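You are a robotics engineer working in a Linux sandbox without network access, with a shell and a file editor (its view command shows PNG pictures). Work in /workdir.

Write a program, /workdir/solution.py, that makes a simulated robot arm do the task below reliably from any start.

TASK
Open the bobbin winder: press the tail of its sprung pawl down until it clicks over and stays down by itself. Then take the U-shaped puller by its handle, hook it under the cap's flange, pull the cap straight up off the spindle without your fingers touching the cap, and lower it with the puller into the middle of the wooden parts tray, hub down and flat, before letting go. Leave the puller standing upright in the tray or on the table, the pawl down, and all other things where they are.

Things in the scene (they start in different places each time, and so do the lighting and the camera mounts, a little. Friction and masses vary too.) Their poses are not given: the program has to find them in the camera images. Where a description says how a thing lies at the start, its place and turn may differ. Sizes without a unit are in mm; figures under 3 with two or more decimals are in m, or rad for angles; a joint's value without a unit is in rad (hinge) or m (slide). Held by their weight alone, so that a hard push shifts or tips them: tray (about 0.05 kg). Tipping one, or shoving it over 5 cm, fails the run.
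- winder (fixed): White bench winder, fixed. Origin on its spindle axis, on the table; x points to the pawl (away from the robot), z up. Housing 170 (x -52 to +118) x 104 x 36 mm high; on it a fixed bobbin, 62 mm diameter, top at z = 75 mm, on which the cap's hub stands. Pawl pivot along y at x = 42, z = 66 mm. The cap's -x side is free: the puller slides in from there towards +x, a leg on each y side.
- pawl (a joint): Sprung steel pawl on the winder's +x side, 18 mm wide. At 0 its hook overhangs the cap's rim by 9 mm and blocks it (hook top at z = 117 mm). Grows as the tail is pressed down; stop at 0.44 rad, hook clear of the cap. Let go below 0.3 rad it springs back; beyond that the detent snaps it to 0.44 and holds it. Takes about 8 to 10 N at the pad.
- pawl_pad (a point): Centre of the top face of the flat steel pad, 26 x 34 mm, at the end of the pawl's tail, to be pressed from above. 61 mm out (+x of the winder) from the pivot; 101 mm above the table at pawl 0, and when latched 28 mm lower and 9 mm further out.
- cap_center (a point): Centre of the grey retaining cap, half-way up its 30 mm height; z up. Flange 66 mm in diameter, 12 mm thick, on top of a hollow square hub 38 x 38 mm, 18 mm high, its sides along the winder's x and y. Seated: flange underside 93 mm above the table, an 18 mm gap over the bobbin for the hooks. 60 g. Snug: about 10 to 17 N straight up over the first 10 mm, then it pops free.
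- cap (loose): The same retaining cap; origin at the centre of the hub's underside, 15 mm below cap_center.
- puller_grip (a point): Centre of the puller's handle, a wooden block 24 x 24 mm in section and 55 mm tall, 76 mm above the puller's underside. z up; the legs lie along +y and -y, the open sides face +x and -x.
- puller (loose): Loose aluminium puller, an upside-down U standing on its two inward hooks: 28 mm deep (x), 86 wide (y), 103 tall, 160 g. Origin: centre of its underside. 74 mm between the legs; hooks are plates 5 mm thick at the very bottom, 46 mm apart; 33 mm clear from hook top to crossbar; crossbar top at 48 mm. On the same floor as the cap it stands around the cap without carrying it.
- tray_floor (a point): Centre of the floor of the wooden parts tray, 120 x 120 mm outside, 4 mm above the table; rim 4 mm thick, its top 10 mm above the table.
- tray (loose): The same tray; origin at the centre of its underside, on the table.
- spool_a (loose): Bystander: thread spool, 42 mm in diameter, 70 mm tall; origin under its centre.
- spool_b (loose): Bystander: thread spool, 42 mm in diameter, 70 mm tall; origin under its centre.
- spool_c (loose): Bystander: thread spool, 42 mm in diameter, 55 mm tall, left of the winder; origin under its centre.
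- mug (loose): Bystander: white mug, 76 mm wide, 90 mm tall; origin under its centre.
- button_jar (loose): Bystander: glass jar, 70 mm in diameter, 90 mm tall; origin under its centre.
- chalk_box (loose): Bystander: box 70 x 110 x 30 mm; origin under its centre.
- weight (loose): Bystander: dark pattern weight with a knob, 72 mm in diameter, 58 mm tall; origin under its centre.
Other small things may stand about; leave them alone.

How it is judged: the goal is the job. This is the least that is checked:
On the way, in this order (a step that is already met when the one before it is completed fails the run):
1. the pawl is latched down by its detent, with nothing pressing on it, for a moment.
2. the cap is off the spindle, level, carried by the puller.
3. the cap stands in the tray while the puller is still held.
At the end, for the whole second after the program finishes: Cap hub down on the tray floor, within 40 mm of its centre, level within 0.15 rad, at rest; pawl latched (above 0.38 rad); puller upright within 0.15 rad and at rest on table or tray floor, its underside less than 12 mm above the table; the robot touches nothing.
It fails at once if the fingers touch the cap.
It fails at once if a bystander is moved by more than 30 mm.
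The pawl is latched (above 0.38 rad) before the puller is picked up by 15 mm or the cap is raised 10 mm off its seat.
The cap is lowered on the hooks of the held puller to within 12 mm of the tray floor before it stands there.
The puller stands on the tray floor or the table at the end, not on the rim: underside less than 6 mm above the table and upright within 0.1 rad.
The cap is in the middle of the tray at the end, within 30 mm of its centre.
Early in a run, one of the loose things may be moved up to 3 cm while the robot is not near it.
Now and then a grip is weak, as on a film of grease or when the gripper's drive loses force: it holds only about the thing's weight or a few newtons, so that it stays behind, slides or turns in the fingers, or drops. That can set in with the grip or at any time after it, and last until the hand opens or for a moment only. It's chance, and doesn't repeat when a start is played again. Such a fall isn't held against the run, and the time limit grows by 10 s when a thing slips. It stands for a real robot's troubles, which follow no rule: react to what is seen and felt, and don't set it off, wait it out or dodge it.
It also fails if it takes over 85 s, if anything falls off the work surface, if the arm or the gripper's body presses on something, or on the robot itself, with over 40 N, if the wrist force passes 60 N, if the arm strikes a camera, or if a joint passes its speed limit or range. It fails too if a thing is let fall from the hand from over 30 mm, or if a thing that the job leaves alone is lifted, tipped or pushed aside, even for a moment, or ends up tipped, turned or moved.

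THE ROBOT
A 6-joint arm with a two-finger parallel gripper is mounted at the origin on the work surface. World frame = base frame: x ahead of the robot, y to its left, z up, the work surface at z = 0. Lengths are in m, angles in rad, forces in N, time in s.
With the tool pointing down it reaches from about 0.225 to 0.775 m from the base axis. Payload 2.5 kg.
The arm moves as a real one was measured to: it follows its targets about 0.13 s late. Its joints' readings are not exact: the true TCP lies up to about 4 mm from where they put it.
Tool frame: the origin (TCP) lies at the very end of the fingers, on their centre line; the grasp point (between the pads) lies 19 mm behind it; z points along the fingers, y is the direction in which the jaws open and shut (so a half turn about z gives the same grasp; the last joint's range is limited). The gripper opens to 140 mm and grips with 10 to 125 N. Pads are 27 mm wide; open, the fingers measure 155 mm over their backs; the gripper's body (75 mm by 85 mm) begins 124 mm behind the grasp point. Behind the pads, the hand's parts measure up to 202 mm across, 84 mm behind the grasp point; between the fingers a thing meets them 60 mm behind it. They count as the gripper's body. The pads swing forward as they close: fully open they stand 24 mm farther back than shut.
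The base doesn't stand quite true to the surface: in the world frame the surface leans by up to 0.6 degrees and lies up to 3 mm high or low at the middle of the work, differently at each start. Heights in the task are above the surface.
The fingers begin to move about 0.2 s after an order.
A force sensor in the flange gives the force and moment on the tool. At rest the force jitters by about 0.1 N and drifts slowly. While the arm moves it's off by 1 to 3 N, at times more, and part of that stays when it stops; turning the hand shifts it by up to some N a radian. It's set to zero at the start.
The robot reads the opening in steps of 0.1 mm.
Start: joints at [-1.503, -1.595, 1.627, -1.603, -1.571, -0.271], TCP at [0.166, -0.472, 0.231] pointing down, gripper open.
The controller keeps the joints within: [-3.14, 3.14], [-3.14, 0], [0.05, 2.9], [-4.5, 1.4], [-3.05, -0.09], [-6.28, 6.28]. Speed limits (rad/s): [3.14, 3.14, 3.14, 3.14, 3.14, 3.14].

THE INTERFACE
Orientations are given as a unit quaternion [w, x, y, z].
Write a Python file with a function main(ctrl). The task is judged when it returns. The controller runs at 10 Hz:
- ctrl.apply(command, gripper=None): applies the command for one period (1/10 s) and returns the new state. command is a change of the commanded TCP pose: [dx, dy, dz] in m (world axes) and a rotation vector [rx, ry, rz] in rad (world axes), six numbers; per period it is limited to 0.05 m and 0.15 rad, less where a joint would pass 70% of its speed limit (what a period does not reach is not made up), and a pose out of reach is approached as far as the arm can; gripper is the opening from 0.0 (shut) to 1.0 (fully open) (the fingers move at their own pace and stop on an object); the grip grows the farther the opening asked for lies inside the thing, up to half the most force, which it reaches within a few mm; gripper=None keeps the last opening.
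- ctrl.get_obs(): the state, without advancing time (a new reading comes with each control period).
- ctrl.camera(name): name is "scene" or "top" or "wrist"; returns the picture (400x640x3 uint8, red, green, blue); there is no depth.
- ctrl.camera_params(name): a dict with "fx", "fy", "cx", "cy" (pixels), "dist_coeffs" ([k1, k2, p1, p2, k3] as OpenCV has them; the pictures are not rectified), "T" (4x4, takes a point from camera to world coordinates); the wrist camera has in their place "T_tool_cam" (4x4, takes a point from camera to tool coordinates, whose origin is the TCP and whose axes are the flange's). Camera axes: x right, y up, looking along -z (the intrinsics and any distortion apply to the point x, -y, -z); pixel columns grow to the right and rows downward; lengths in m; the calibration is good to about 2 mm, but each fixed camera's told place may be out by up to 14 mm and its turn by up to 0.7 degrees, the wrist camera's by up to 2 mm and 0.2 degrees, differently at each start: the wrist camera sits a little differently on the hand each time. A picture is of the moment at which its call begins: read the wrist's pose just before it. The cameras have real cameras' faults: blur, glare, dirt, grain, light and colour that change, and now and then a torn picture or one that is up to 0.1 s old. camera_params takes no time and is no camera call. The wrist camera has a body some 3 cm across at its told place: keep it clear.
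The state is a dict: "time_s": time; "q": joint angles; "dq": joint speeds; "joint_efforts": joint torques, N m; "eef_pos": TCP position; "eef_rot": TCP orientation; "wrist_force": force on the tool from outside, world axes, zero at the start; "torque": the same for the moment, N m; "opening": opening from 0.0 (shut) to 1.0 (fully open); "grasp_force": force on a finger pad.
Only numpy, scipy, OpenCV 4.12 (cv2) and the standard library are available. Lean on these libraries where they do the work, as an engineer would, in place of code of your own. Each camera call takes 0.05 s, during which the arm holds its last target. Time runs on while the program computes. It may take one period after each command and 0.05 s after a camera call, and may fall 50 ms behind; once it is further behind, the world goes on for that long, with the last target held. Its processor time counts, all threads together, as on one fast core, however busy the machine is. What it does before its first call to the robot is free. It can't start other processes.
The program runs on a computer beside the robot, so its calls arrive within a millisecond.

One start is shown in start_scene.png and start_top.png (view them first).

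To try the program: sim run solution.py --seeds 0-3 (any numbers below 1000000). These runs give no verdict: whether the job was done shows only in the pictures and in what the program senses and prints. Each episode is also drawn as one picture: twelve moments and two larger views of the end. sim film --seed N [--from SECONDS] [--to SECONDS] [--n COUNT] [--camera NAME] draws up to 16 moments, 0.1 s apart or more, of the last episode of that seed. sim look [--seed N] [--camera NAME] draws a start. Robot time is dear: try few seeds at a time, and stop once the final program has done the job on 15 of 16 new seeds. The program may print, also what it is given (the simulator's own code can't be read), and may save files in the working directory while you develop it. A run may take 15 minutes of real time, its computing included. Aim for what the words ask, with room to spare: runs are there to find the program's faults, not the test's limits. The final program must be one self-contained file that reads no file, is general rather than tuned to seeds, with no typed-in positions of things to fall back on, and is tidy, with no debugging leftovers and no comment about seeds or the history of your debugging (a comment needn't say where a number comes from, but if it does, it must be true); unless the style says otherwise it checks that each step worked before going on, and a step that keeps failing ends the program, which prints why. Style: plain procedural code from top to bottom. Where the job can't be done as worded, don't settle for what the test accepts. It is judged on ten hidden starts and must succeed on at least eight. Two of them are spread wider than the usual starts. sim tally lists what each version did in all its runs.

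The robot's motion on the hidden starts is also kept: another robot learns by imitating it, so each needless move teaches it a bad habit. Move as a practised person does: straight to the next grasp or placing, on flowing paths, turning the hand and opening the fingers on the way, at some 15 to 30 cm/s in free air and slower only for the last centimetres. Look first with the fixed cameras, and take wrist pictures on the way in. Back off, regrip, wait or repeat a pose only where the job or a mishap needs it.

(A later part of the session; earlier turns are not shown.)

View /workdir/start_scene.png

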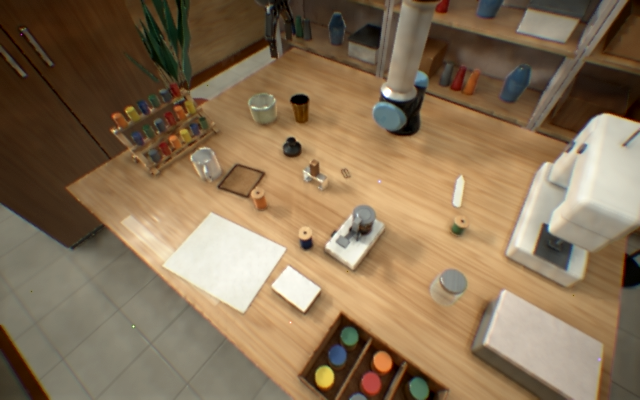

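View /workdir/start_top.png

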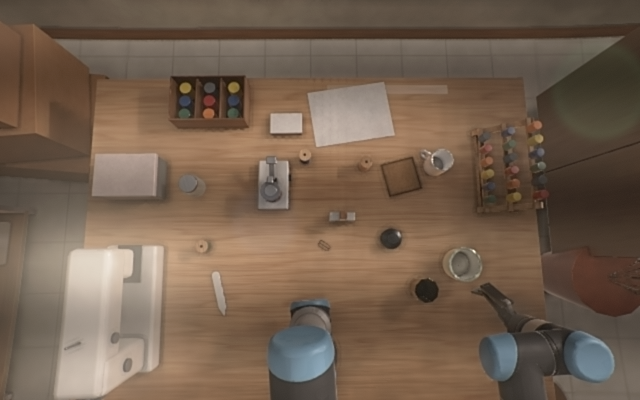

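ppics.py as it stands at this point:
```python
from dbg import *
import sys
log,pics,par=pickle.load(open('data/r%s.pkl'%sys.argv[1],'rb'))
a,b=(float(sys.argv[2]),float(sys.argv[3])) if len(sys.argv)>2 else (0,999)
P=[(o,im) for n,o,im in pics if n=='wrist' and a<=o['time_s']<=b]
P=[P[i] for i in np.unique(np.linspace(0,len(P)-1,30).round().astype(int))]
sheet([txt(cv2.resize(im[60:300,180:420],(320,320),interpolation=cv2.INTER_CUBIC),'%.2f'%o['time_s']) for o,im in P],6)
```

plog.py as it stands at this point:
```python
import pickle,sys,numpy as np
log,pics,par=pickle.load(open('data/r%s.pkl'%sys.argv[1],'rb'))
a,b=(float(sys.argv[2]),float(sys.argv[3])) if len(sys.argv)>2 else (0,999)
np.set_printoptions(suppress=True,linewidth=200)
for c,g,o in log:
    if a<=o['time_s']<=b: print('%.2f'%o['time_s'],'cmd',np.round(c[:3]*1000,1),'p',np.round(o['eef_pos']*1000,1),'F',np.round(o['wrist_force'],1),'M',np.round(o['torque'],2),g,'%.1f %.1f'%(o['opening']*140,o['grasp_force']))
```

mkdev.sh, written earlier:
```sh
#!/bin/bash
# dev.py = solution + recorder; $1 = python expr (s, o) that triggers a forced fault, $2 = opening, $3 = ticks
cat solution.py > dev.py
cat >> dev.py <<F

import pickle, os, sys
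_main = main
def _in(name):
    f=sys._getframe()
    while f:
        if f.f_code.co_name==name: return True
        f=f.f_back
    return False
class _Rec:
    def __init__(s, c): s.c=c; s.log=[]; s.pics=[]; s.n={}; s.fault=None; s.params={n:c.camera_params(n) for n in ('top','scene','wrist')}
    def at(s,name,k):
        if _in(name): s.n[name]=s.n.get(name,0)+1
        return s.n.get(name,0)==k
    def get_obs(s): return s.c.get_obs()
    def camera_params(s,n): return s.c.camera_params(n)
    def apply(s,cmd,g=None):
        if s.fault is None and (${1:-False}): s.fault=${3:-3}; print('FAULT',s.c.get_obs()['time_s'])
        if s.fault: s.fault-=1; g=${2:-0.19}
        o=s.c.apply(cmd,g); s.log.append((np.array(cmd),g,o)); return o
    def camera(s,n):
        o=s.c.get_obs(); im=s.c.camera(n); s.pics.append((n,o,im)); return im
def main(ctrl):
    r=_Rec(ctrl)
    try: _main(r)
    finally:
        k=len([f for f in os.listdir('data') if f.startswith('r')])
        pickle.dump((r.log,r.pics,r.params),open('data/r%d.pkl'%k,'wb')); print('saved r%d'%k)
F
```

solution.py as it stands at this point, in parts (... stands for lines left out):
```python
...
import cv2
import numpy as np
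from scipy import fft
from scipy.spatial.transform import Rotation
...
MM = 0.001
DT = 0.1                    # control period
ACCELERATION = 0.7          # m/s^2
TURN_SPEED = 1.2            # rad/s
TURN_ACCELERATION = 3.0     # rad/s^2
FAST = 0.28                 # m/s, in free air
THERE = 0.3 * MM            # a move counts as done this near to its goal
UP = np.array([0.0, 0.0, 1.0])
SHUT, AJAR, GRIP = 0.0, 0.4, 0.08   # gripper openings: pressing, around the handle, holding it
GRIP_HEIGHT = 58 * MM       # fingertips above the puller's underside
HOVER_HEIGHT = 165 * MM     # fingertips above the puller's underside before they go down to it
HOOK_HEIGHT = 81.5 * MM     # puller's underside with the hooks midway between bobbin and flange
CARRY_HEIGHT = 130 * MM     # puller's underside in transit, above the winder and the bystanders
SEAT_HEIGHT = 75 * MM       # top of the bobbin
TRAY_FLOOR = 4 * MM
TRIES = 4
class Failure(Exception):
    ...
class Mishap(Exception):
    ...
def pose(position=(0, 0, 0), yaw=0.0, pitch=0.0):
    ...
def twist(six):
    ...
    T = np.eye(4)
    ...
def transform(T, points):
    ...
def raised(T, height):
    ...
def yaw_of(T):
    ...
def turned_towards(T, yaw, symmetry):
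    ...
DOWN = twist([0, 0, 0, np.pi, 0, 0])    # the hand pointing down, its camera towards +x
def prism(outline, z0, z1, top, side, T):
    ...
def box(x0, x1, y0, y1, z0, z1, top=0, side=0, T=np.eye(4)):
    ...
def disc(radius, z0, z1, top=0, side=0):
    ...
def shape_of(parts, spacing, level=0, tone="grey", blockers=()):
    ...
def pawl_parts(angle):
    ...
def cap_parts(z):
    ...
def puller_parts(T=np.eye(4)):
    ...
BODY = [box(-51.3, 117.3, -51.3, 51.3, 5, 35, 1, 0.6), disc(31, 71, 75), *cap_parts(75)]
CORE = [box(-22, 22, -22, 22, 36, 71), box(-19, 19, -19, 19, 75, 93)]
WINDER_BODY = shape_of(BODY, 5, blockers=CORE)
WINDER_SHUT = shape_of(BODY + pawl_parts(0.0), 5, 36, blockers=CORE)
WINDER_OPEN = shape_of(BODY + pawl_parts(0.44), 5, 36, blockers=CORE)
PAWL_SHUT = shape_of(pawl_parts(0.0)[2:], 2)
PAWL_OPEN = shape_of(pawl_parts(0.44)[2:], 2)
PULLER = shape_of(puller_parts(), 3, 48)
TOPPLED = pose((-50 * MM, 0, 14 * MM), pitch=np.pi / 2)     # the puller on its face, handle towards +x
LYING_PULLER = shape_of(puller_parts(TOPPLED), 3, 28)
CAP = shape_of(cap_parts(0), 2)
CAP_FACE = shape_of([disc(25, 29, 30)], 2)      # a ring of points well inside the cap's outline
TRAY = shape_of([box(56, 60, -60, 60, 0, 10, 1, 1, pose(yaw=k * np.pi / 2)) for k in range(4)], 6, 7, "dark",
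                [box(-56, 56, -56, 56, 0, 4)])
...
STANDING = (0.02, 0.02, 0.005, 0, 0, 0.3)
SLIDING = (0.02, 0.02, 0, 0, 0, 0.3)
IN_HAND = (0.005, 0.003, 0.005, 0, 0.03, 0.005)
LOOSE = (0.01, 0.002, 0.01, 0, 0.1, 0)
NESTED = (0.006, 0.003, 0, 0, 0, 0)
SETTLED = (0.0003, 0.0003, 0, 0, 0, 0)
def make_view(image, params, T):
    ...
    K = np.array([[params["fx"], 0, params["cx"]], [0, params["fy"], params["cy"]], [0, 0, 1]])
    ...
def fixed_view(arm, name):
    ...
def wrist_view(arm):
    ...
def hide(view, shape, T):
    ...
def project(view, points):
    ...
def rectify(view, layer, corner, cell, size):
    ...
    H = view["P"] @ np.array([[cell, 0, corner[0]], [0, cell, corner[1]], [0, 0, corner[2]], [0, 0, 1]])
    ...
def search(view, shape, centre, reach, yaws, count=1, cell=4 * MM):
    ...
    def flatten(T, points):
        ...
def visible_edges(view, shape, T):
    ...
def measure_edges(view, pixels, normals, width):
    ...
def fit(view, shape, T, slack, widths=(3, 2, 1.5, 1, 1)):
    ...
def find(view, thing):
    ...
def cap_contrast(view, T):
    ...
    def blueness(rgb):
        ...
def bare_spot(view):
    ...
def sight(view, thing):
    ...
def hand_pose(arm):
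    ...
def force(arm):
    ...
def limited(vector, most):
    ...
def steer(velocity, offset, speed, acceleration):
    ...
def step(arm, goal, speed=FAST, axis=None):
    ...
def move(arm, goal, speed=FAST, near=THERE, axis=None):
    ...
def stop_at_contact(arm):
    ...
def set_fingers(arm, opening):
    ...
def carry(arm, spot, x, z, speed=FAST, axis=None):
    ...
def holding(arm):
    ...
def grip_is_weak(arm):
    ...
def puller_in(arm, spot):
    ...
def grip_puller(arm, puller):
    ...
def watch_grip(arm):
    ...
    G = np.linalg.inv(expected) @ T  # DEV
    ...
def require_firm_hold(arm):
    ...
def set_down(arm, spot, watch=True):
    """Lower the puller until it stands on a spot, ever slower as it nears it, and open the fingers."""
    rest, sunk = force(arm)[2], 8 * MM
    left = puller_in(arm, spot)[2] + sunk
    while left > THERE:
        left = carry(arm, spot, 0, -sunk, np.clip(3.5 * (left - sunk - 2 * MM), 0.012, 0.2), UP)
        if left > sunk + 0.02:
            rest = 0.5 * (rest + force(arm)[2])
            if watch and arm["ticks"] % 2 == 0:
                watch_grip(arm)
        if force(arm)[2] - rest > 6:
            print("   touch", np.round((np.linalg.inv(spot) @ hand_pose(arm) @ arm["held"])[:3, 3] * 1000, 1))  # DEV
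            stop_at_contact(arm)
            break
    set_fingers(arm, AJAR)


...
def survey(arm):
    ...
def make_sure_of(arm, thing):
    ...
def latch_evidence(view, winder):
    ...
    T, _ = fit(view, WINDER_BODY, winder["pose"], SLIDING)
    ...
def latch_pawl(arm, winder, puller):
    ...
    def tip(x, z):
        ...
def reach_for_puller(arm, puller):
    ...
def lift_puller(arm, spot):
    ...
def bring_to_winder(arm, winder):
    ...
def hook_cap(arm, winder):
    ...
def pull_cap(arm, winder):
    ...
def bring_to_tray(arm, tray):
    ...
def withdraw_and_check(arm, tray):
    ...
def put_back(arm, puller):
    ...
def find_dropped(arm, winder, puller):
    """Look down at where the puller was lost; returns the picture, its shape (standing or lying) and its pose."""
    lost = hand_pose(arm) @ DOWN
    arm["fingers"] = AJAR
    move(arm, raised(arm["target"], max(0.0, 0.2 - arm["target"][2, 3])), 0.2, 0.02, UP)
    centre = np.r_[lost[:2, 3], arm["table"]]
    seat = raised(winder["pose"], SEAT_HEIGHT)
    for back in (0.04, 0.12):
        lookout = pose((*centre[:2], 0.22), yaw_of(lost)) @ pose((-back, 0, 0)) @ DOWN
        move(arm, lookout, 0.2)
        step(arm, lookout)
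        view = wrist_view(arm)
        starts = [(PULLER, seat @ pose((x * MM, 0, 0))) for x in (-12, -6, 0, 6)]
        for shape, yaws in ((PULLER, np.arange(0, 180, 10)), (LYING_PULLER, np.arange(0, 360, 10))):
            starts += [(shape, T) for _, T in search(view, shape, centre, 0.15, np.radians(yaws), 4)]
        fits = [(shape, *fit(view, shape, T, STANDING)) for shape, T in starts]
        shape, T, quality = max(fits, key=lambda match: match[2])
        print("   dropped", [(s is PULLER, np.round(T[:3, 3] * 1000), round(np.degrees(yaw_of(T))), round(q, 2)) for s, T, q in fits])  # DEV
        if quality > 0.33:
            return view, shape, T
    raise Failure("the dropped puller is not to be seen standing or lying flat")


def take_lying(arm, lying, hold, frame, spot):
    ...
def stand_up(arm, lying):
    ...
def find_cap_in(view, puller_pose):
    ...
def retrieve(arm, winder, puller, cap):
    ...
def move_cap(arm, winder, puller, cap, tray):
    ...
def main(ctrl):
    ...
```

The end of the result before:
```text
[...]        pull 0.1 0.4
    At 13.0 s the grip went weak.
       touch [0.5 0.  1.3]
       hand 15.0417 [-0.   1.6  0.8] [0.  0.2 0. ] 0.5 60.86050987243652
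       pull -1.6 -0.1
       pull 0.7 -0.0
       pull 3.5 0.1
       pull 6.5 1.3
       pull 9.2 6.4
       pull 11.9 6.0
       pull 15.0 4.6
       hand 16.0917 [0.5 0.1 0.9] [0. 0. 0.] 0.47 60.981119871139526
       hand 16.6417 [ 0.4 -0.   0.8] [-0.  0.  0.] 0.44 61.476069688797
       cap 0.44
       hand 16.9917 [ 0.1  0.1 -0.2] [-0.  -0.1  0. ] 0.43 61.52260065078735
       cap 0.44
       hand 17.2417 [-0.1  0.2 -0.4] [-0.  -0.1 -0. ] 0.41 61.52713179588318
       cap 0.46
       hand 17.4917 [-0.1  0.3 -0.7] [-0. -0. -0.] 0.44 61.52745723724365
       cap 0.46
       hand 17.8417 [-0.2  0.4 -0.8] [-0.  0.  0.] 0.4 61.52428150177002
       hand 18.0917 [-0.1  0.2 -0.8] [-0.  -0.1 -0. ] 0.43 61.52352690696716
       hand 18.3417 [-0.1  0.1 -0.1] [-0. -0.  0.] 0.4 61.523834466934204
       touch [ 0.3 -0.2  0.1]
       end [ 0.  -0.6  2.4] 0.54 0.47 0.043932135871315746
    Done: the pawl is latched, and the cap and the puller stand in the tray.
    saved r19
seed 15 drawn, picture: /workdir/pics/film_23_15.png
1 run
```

```bash
cd /workdir; python3 - <<'E'
s=open('solution.py').read()
def rep(a,b):
    global s
    assert s.count(a)==1,a
    s=s.replace(a,b)
i=s.index('        starts = [(PULLER, seat'); j=s.index('        print("   dropped"')
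s=s[:i]+'''        starts = [(PULLER, 0.7, seat @ pose((x * MM, 0, 0))) for x in (-12, -6, 0, 6)]
        for shape, yaws in ((PULLER, np.arange(0, 180, 10)), (LYING_PULLER, np.arange(0, 360, 10))):
            starts += [(shape, *match) for match in search(view, shape, centre, 0.15, np.radians(yaws), 4)]
        fits = [(shape, score, *fit(view, shape, T, STANDING)) for shape, score, T in starts]
        shape, score, T, quality = max(fits, key=lambda match: match[1] + match[3])
        print("   dropped", [(s is PULLER, np.round(T[:3, 3] * 1000).tolist(), round(np.degrees(yaw_of(T))), round(c, 2), round(q, 2)) for s, c, T, q in fits])  # DEV
        if quality > 0.3 and score + quality > 0.95:
'''+s[s.index('            return view, shape, T'):]
rep("np.clip(3.5 * (left - sunk - 2 * MM), 0.012, 0.2)","np.clip(3.5 * (left - sunk - 4 * MM), 0.012, 0.2)")
open('solution.py','w').write(s)
E
F='hand \|pull \|find \|pawl 0\|cap 0\|sight [wt]'
./mkdev.sh "s.at('bring_to_winder',3)"; sim run dev.py --seeds 9 > o1.txt;  grep -v "$F" o1.txt;  ./mkdev.sh "s.at('bring_to_winder',6)"; sim run dev.py --seeds 16,109 > o2.txt;  grep -v "$F" o2.txt
```

View /workdir/pics/film_20_9.png

```text
seed 9: ran (35.38 s, 0.23 s of it while the program computed)
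  peaks (forces smoothed over 0.04 s; joint_speed as a share of its limit): {'wrist_N': 46.36, 'joint_speed': 0.52}
  printed:
       sight puller [578.4 -68.2  -0. ] 43.9 0.42 0.33
       sight puller [576.6 -67.2  -0.7] 40.1 0.62 0.31
       sight puller [ 5.777e+02 -6.790e+01 -2.000e-01] 43.7 0.75 0.36
       sight puller [577.3 -67.9  -2.1] 43.5 0.85 0.45
       sight puller [577.4 -68.1  -2.7] 44.0 0.84 0.46
       sight puller [577.2 -68.   -3.2] 43.7 0.83 0.48
    FAULT 8.675
    At 9.3 s the puller left the fingers.
       dropped [(True, [561.0, 79.0, 76.0], 12, 0.7, 0.21), (True, [574.0, 81.0, 76.0], 12, 0.7, 0.15), (True, [575.0, 82.0, 76.0], 13, 0.7, 0.14), (True, [586.0, 84.0, 76.0], 12, 0.7, 0.11), (True, [525.0, 31.0, -1.0], 118, 0.47, 0.21), (True, [544.0, 10.0, -2.0], 169, 0.44, 0.15), (True, [471.0, 38.0, -2.0], 48, 0.42, 0.16), (True, [602.0, 18.0, -2.0], 42, 0.41, 0.09), (False, [483.0, -31.0, -1.0], -141, 0.78, 0.56), (False, [525.0, 74.0, -2.0], -168, 0.5, 0.14), (False, [636.0, 158.0, -2.0], 101, 0.5, 0.14), (False, [555.0, 140.0, -2.0], 104, 0.49, 0.18)]
       touch [0.1 0.1 6.8]
       touch [0.3 0.4 1. ]
       sight puller [355.7 157.2  -0.8] -64.6 0.84 0.55
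       sight puller [355.3 157.9  -0.8] -65.2 0.84 0.52
       sight puller [358.2 156.5  -3.2] -63.9 0.83 0.48
       sight puller [361.5 156.2  -6.2] -64.8 0.83 0.5
       sight puller [362.7 157.3  -7.3] -65.5 0.59 0.36
       sight puller [363.6 158.2  -9. ] -64.8 0.59 0.38
       sight puller [364.4 159.6 -10.5] -65.3 0.68 0.37
       sight puller [365.6 161.1 -13.8] -66.1 0.86 0.54
       sight puller [362.  162.8 -11.9] -67.5 0.9 0.47
       sight puller [358.6 162.7 -12.9] -64.1 0.82 0.44
       sight puller [357.1 162.6 -12.4] -64.7 0.74 0.29
       sight puller [355.9 162.2 -11. ] -64.9 0.8 0.26
       sight puller [355. 162. -11.] -65.1 0.82 0.27
       cap -0.01
       cap -0.04
       cap -0.04
       cap -0.03
    Stopped: the cap is not on the hooks.
    saved r20
seed 9 drawn, picture: /workdir/pics/film_24_9.png
1 run
seed 16: ran (35.96 s, 0.61 s of it while the program computed)
  peaks (forces smoothed over 0.04 s; joint_speed as a share of its limit): {'wrist_N': 20.14, 'joint_speed': 0.39}
  printed:
       sight puller [ 5.998e+02 -2.434e+02  5.000e-01] 27.2 0.6 0.46
       sight puller [ 600.3 -244.9   -1.9] 27.7 0.78 0.6
       sight puller [ 600.5 -244.5   -1.1] 27.2 0.86 0.55
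       sight puller [ 600.5 -244.4   -2.6] 27.5 0.89 0.68
    FAULT 8.7917
    At 9.5 s the puller left the fingers.
       dropped [(True, [495.0, 58.0, 80.0], -14, 0.7, 0.07), (True, [501.0, 54.0, 79.0], -17, 0.7, 0.09), (True, [509.0, 51.0, 79.0], -5, 0.7, 0.13), (True, [514.0, 51.0, 80.0], -4, 0.7, 0.17), (True, [643.0, -19.0, 0.0], 60, 0.61, 0.15), (True, [638.0, -51.0, 0.0], 123, 0.54, 0.18), (True, [344.0, -201.0, 0.0], 132, 0.49, 0.2), (True, [369.0, -137.0, -0.0], 49, 0.48, 0.31), (False, [587.0, -111.0, 6.0], 25, 0.88, 0.82), (False, [566.0, -174.0, 0.0], -61, 0.57, 0.24), (False, [525.0, -90.0, -0.0], 113, 0.55, 0.28), (False, [353.0, -170.0, 0.0], 153, 0.53, 0.08)]
       touch [-0.  -0.1  2.9]
       touch [0.3 0.5 4.8]
       sight puller [333.4 181.3   4.8] -63.4 0.87 0.48
       sight puller [332.6 180.6   4.2] -62.8 0.79 0.43
       sight puller [331.7 181.2   4.8] -62.5 0.76 0.38
       sight puller [330.7 179.8   3.5] -61.6 0.8 0.42
       sight puller [328.3 176.   -1.4] -58.9 0.75 0.37
       sight puller [332.8 176.1   2.1] -53.3 0.81 0.33
       sight puller [329.1 182.9   2.6] -58.6 0.85 0.3
       sight puller [326.5 184.   -1.4] -62.0 0.84 0.36
       sight puller [328.4 185.5   0. ] -64.0 0.87 0.41
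       sight puller [332.2 184.5   3.1] -60.6 0.87 0.37
       sight puller [331.5 185.5   1.7] -61.1 0.77 0.4
       sight puller [331.  192.4  -0.9] -68.9 0.68 0.36
    At 31.3 s the fingers missed the handle.
       dropped [(True, [496.0, 49.0, 79.0], -8, 0.7, 0.16), (True, [499.0, 48.0, 79.0], -2, 0.7, 0.16), (True, [504.0, 57.0, 80.0], -1, 0.7, 0.12), (True, [514.0, 56.0, 80.0], -9, 0.7, 0.08), (True, [357.0, -132.0, 0.0], 176, 0.57, 0.16), (True, [463.0, 110.0, -0.0], 7, 0.56, 0.09), (True, [327.0, -134.0, -0.0], 4, 0.51, 0.22), (True, [439.0, 88.0, 0.0], 82, 0.45, 0.11), (False, [449.0, 61.0, -0.0], 176, 0.51, 0.21), (False, [307.0, -185.0, 0.0], 129, 0.45, 0.11), (False, [448.0, 34.0, -0.0], 175, 0.44, 0.19), (False, [389.0, -184.0, 0.0], 33, 0.43, 0.1)]
       dropped [(True, [499.0, 51.0, 79.0], -13, 0.7, 0.15), (True, [501.0, 50.0, 79.0], -8, 0.7, 0.14), (True, [505.0, 51.0, 79.0], -3, 0.7, 0.13), (True, [509.0, 50.0, 79.0], -1, 0.7, 0.12), (True, [352.0, -130.0, 0.0], 148, 0.58, 0.09), (True, [379.0, -144.0, 0.0], 148, 0.52, 0.12), (True, [463.0, 111.0, 0.0], -2, 0.5, 0.06), (True, [220.0, -116.0, 0.0], 139, 0.49, 0.01), (False, [449.0, 60.0, -1.0], 174, 0.51, 0.24), (False, [306.0, -184.0, -0.0], 130, 0.44, 0.13), (False, [444.0, 33.0, -0.0], -174, 0.43, 0.14), (False, [217.0, 77.0, -0.0], 2, 0.43, 0.08)]
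    Stopped: the dropped puller is not to be seen standing or lying flat.
    saved r22
seed 109: stopped at 12.24 s: the force at the wrist passed 60 N (12.24 s, 0.4 s of it while the program computed)
  peaks (forces smoothed over 0.04 s; joint_speed as a share of its limit): {'wrist_N': 61.99, 'joint_speed': 0.23}
  printed:
       sight puller [575.9 -49.   -2.7] 3.5 0.57 0.55
       sight puller [577.1 -47.7  -1.2] 4.5 0.7 0.41
       sight puller [576.9 -44.6  -1.4] 4.4 0.85 0.47
       sight puller [576.7 -44.8  -0.8] 4.4 0.86 0.45
    FAULT 8.75
    At 9.3 s the puller left the fingers.
       dropped [(True, [436.0, 130.0, 77.0], -7, 0.7, 0.17), (True, [441.0, 135.0, 78.0], 0, 0.7, 0.1), (True, [452.0, 128.0, 77.0], -6, 0.7, 0.23), (True, [452.0, 128.0, 77.0], -8, 0.7, 0.22), (True, [434.0, -57.0, 1.0], 174, 0.61, 0.45), (True, [408.0, -26.0, 3.0], 86, 0.58, 0.25), (True, [419.0, 7.0, 3.0], 28, 0.49, 0.14), (True, [402.0, -72.0, 2.0], 69, 0.48, 0.17), (False, [442.0, -64.0, 2.0], 3, 0.59, 0.17), (False, [413.0, -60.0, 3.0], 165, 0.54, 0.17), (False, [462.0, 181.0, 3.0], 76, 0.49, 0.2), (False, [438.0, 81.0, 2.0], -97, 0.49, 0.27)]
    saved r21
seed 16 drawn, picture: /workdir/pics/film_26_16.png
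seed 109 drawn, picture: /workdir/pics/film_26_109.png
2 run
```

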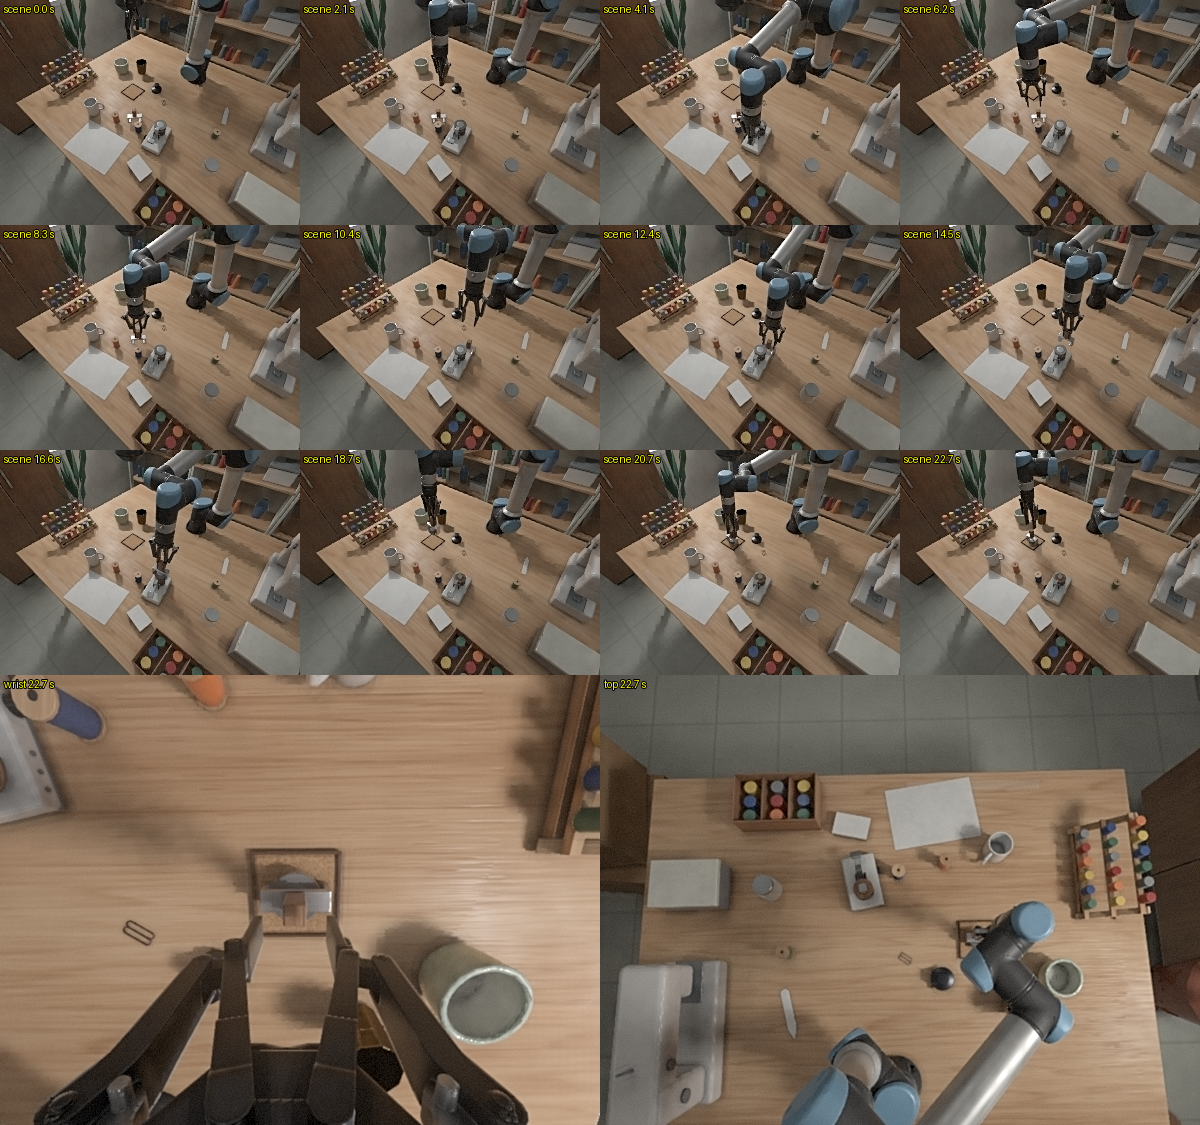

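```bash
cd /workdir; sim film --seed 16 --from 11 --to 32 --n 16; python3 ppics.py 22 9 40; python3 plog.py 22 22 31.5 | cut -c1-100 | awk 'NR%2'; python3 plog.py 21 10.3 13|cut -c1-100
```

View /workdir/v.png

View /workdir/pics/film_26_109.png

```text
picture: /workdir/pics/part_0_16.png
22.04 cmd [0. 0. 0.] p [344.5 162.3  14. ] F [-2.1  5.7  2.6] M [-0.88 -0.59  0.12] 0.08 56.0 0.0
22.24 cmd [0. 0. 0.] p [344.5 162.4  14.2] F [-2.   5.5  6. ] M [-0.25 -0.25  0.21] 0.08 21.4 62.9
22.44 cmd [0. 0. 7.] p [344.4 162.4  15.1] F [-2.8  4.9  0.1] M [-1.4  -0.82  0.13] 0.08 21.4 62.6
22.64 cmd [ 0.  0. 20.] p [344.4 162.3  32.8] F [-1.5  5.4 -1.7] M [-1.41 -0.86  0.09] 0.08 21.4 62.
22.84 cmd [ 0.  0. 20.] p [344.8 162.2  69.7] F [ 0.5  7.  -0.2] M [-1.27 -0.82  0.1 ] 0.08 21.4 62.
23.04 cmd [-2.2  4.  19.5] p [344.6 162.6 109.3] F [-0.3  4.  -0.4] M [-1.39 -0.9   0.08] 0.08 21.4 
23.24 cmd [-2.2  4.  19.5] p [341.2 169.  148.2] F [-0.5  4.4  0.4] M [-1.25 -0.82  0.09] 0.08 21.4 
23.44 cmd [-1.   1.9  9.1] p [336.8 176.  181.7] F [1.  3.7 1.6] M [-0.77 -0.59  0.09] 0.08 21.4 62.
23.64 cmd [0. 0. 0.] p [334.2 179.2 196.7] F [-0.6  3.9 -0.1] M [-0.33 -0.31  0.11] 0.08 21.4 62.6
23.84 cmd [0. 0. 0.] p [333.6 179.2 198.3] F [ 0.2  5.2 -0.8] M [ 0.12 -0.03  0.11] 0.08 21.4 62.5
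24.04 cmd [0. 0. 0.] p [333.7 178.9 198.5] F [-0.9  3.3 -1.4] M [0.58 0.25 0.1 ] 0.08 21.4 62.5
24.24 cmd [0. 0. 0.] p [333.7 178.6 198.5] F [-0.   4.9 -0.8] M [1.09 0.5  0.14] 0.08 21.4 62.5
24.44 cmd [0. 0. 0.] p [334.1 179.2 199. ] F [-1.4  4.  -2.1] M [1.45 0.78 0.09] 0.08 21.4 62.6
24.64 cmd [  0.   0. -14.] p [334.8 180.1 193. ] F [ 0.2  5.1 -0.7] M [1.55 0.79 0.15] 0.08 21.4 62.
24.84 cmd [  0.   0. -20.] p [335.2 180.4 163.6] F [-0.1  3.6 -2.7] M [1.61 0.87 0.12] 0.08 21.4 62.
25.04 cmd [  0.    0.  -15.8] p [335.1 180.3 124.8] F [-0.3  3.9 -3.9] M [1.67 0.88 0.11] 0.08 21.4 
25.24 cmd [ 0.   0.  -6.7] p [334.9 180.   96.8] F [-1.4  3.9 -3.2] M [1.68 0.92 0.11] 0.08 21.4 62.
25.44 cmd [ 0.   0.  -2.8] p [334.8 180.   83.7] F [-0.9  3.9 -2.2] M [1.64 0.87 0.12] 0.08 21.4 62.
25.64 cmd [ 0.   0.  -1.2] p [334.8 180.   78.1] F [-0.4  3.5 -2.3] M [1.64 0.87 0.14] 0.08 21.4 62.
25.84 cmd [ 0.   0.  -1.2] p [334.9 180.   75.4] F [-0.5  4.1 -2.8] M [1.65 0.91 0.13] 0.08 21.4 62.
26.04 cmd [ 0.5 -0.   2.2] p [336.  179.9  74.9] F [-3.5  3.8 18. ] M [-2.57 -0.27 -0.64] 0.08 21.4 
26.24 cmd [0. 0. 0.] p [335.6 180.   75.1] F [1.2 3.9 0.5] M [0.89 0.37 0.31] 0.4 21.4 62.8
26.44 cmd [0. 0. 0.] p [335.4 179.9  74.9] F [ 0.4  4.3 -1.7] M [1.34 0.71 0.17] 0.4 56.0 0.0
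26.64 cmd [-1.3  2.4  6.5] p [335.2 180.2  75.7] F [ 0.4  4.  -2.4] M [1.36 0.75 0.14] 0.4 56.0 0.0
26.84 cmd [-3.6  6.7 18.5] p [332.  186.3  92.1] F [ 1.1  3.8 -1.9] M [1.36 0.74 0.14] 0.4 56.0 0.0
27.04 cmd [-3.6  6.7 18.5] p [325.6 199.1 126.2] F [ 0.6  3.7 -2.5] M [1.34 0.73 0.14] 0.4 56.0 0.0
27.24 cmd [-0.  -0.  10.9] p [319.4 210.6 159.4] F [-0.7  3.  -0.9] M [1.31 0.72 0.1 ] 0.4 56.0 0.0
27.44 cmd [ 4.3 -8.2  0.6] p [320.3 208.4 178.5] F [-0.4  3.4 -1.4] M [1.32 0.68 0.09] 0.4 56.0 0.0
27.64 cmd [ 3.6 -6.8 -7.4] p [328.4 192.8 176.6] F [ 0.7  5.4 -0.6] M [1.38 0.51 0.12] 0.4 56.0 0.0
27.89 cmd [-1.1  1.4  2.8] p [333.8 181.1 167.9] F [ 0.7  3.3 -1.1] M [1.4  0.33 0.08] 0.4 56.0 0.0
28.14 cmd [0. 0. 0.] p [332.9 180.7 169.2] F [ 1.4  3.2 -1.4] M [1.39 0.13 0.08] 0.4 56.0 0.0
28.39 cmd [0. 0. 0.] p [332.5 181.  169.5] F [ 1.4  4.1 -1.5] M [ 1.35 -0.05  0.08] 0.4 56.0 0.0
28.64 cmd [0. 0. 0.] p [332.1 180.4 169.3] F [ 0.7  3.2 -0.9] M [ 1.31 -0.18  0.06] 0.4 56.0 0.0
28.89 cmd [0. 0. 0.] p [339.3 162.9 168.4] F [ 1.8  3.5 -1.8] M [ 1.17 -0.32  0.03] 0.4 56.0 0.0
29.14 cmd [0. 0. 0.] p [351. 126. 167.] F [1.4 3.5 0.3] M [ 0.94 -0.44  0.05] 0.4 56.0 0.0
29.39 cmd [0. 0. 0.] p [355.9  89.7 166.3] F [-1.1  1.3 -0.1] M [ 0.7  -0.4  -0.02] 0.4 56.0 0.0
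29.64 cmd [0.  0.4 0. ] p [355.3  57.5 166.2] F [ 2.1  3.7 -0.3] M [ 0.49 -0.42 -0.01] 0.4 56.0 0.0
29.89 cmd [ 0.   0.  -9.1] p [349.1  26.9 163.6] F [3.4 2.6 2.2] M [ 0.21 -0.28  0.02] 0.4 56.0 0.0
30.19 cmd [  3.1   1.  -12.1] p [337.1  -3.3 140.9] F [2.4 1.  0.2] M [ 0.08 -0.14  0.02] 0.4 56.0 0
30.44 cmd [  0.   0. -15.] p [327.1 -22.  116.2] F [1.4 1.5 1.8] M [-0.09  0.12 -0.02] 0.4 56.0 0.0
30.64 cmd [  0.    0.  -13.9] p [318.2 -32.7  87.1] F [ 1.2 -2.2  1.1] M [-0.19  0.27 -0.01] 0.4 56.
30.84 cmd [ 0.  0. -2.] p [314.6 -36.3  64.4] F [ 0.5 -1.4  0.6] M [-0.19  0.4  -0.  ] 0.4 56.0 0.0
31.04 cmd [0. 0. 0.] p [314.3 -36.7  59.2] F [1.7 0.1 0.9] M [-0.15  0.32 -0.01] 0.08 56.0 0.0
31.24 cmd [0. 0. 0.] p [314.3 -36.7  58.9] F [1.2 0.  0.9] M [-0.15  0.34  0.  ] 0.08 11.9 0.0
31.44 cmd [0. 0. 7.] p [314.2 -36.6  59.8] F [ 1.3 -0.1 -0.1] M [-0.15  0.34 -0.02] 0.4 11.2 0.0
10.30 cmd [-7.7 -2.9  6.5] p [406.6  93.3 208.8] F [ 1.6 -2.1  0.4] M [-0.07 -0.11 -0.07] 0.4 56.0 0
10.40 cmd [-4.8 -0.3  3. ] p [401.5  89.1 214.7] F [ 0.7 -2.4 -0.5] M [-0.07  0.02 -0.06] 0.4 56.0 0
10.50 cmd [-0. -0.  0.] p [397.   87.7 218.5] F [ 0.4 -1.6  0.8] M [ 0.    0.05 -0.07] 0.4 56.0 0.0
10.65 cmd [ 1.6 -6.1 -3.1] p [395.4  86.5 219.5] F [-0.6 -1.5  0.5] M [ 0.08  0.04 -0.05] 0.4 56.0 0
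10.75 cmd [  3.3 -12.1  -6.2] p [396.5  81.6 217. ] F [-0.7 -1.3  1. ] M [ 0.11  0.04 -0.03] 0.4 56.
10.85 cmd [  4.7 -17.3  -8.8] p [399.5  71.1 211.7] F [-0.3 -1.3  1.3] M [ 0.11  0.03 -0.05] 0.4 56.
10.95 cmd [  4.7 -17.3  -8.8] p [403.6  56.  204. ] F [ 0.5 -2.   0.6] M [ 0.04  0.   -0.04] 0.4 56.
11.05 cmd [  4.7 -17.3  -8.8] p [408.2  39.1 195.4] F [ 1.2 -1.4 -0. ] M [ 0.02 -0.01 -0.07] 0.4 56.
11.15 cmd [  4.7 -17.3  -8.8] p [412.8  21.9 186.7] F [-0.1 -2.5  1.9] M [ 0.02 -0.02 -0.03] 0.4 56.
11.25 cmd [  4.7 -17.3  -8.8] p [417.5   4.7 177.9] F [-0.3 -1.3  1.1] M [ 0.01 -0.01 -0.03] 0.4 56.
11.35 cmd [  4.7 -17.3  -8.8] p [422.2 -12.7 169.1] F [ 0.  -1.6 -1.5] M [-0.    0.01 -0.05] 0.4 56.
11.45 cmd [  3.4 -12.5  -6.4] p [426.6 -29.4 160.5] F [ 1.7 -2.3  0.4] M [-0.04 -0.04 -0.05] 0.4 56.
11.55 cmd [  2.2  -8.  -12. ] p [430.3 -42.9 152.6] F [ 0.6 -1.9  1.1] M [-0.05 -0.05 -0.04] 0.4 56.
11.65 cmd [  0.5  -1.9 -12. ] p [432.6 -51.9 142.2] F [-0.3 -1.6  0.7] M [-0.09 -0.04 -0.04] 0.4 56.
11.75 cmd [  0.   0. -12.] p [433.6 -55.9 130.5] F [ 0.3 -2.6  0.4] M [-0.05 -0.03 -0.06] 0.4 56.0 0
11.85 cmd [  0.   0. -12.] p [433.9 -57.  118.6] F [ 0.8 -1.1  0. ] M [ 0.   -0.02 -0.06] 0.4 56.0 0
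11.95 cmd [  0.   0. -12.] p [434.  -57.3 106.6] F [ 0.  -2.4  0.3] M [-0.   -0.   -0.05] 0.4 56.0 0
12.05 cmd [  0.   0. -12.] p [434.  -57.3  94.6] F [-0.1 -2.6  0.8] M [ 0.   -0.01 -0.06] 0.4 56.0 0
12.15 cmd [  0.   0. -12.] p [434.1 -57.4  82.6] F [-0.4 -2.8  0.4] M [ 0.   -0.02 -0.05] 0.4 56.0 0
```

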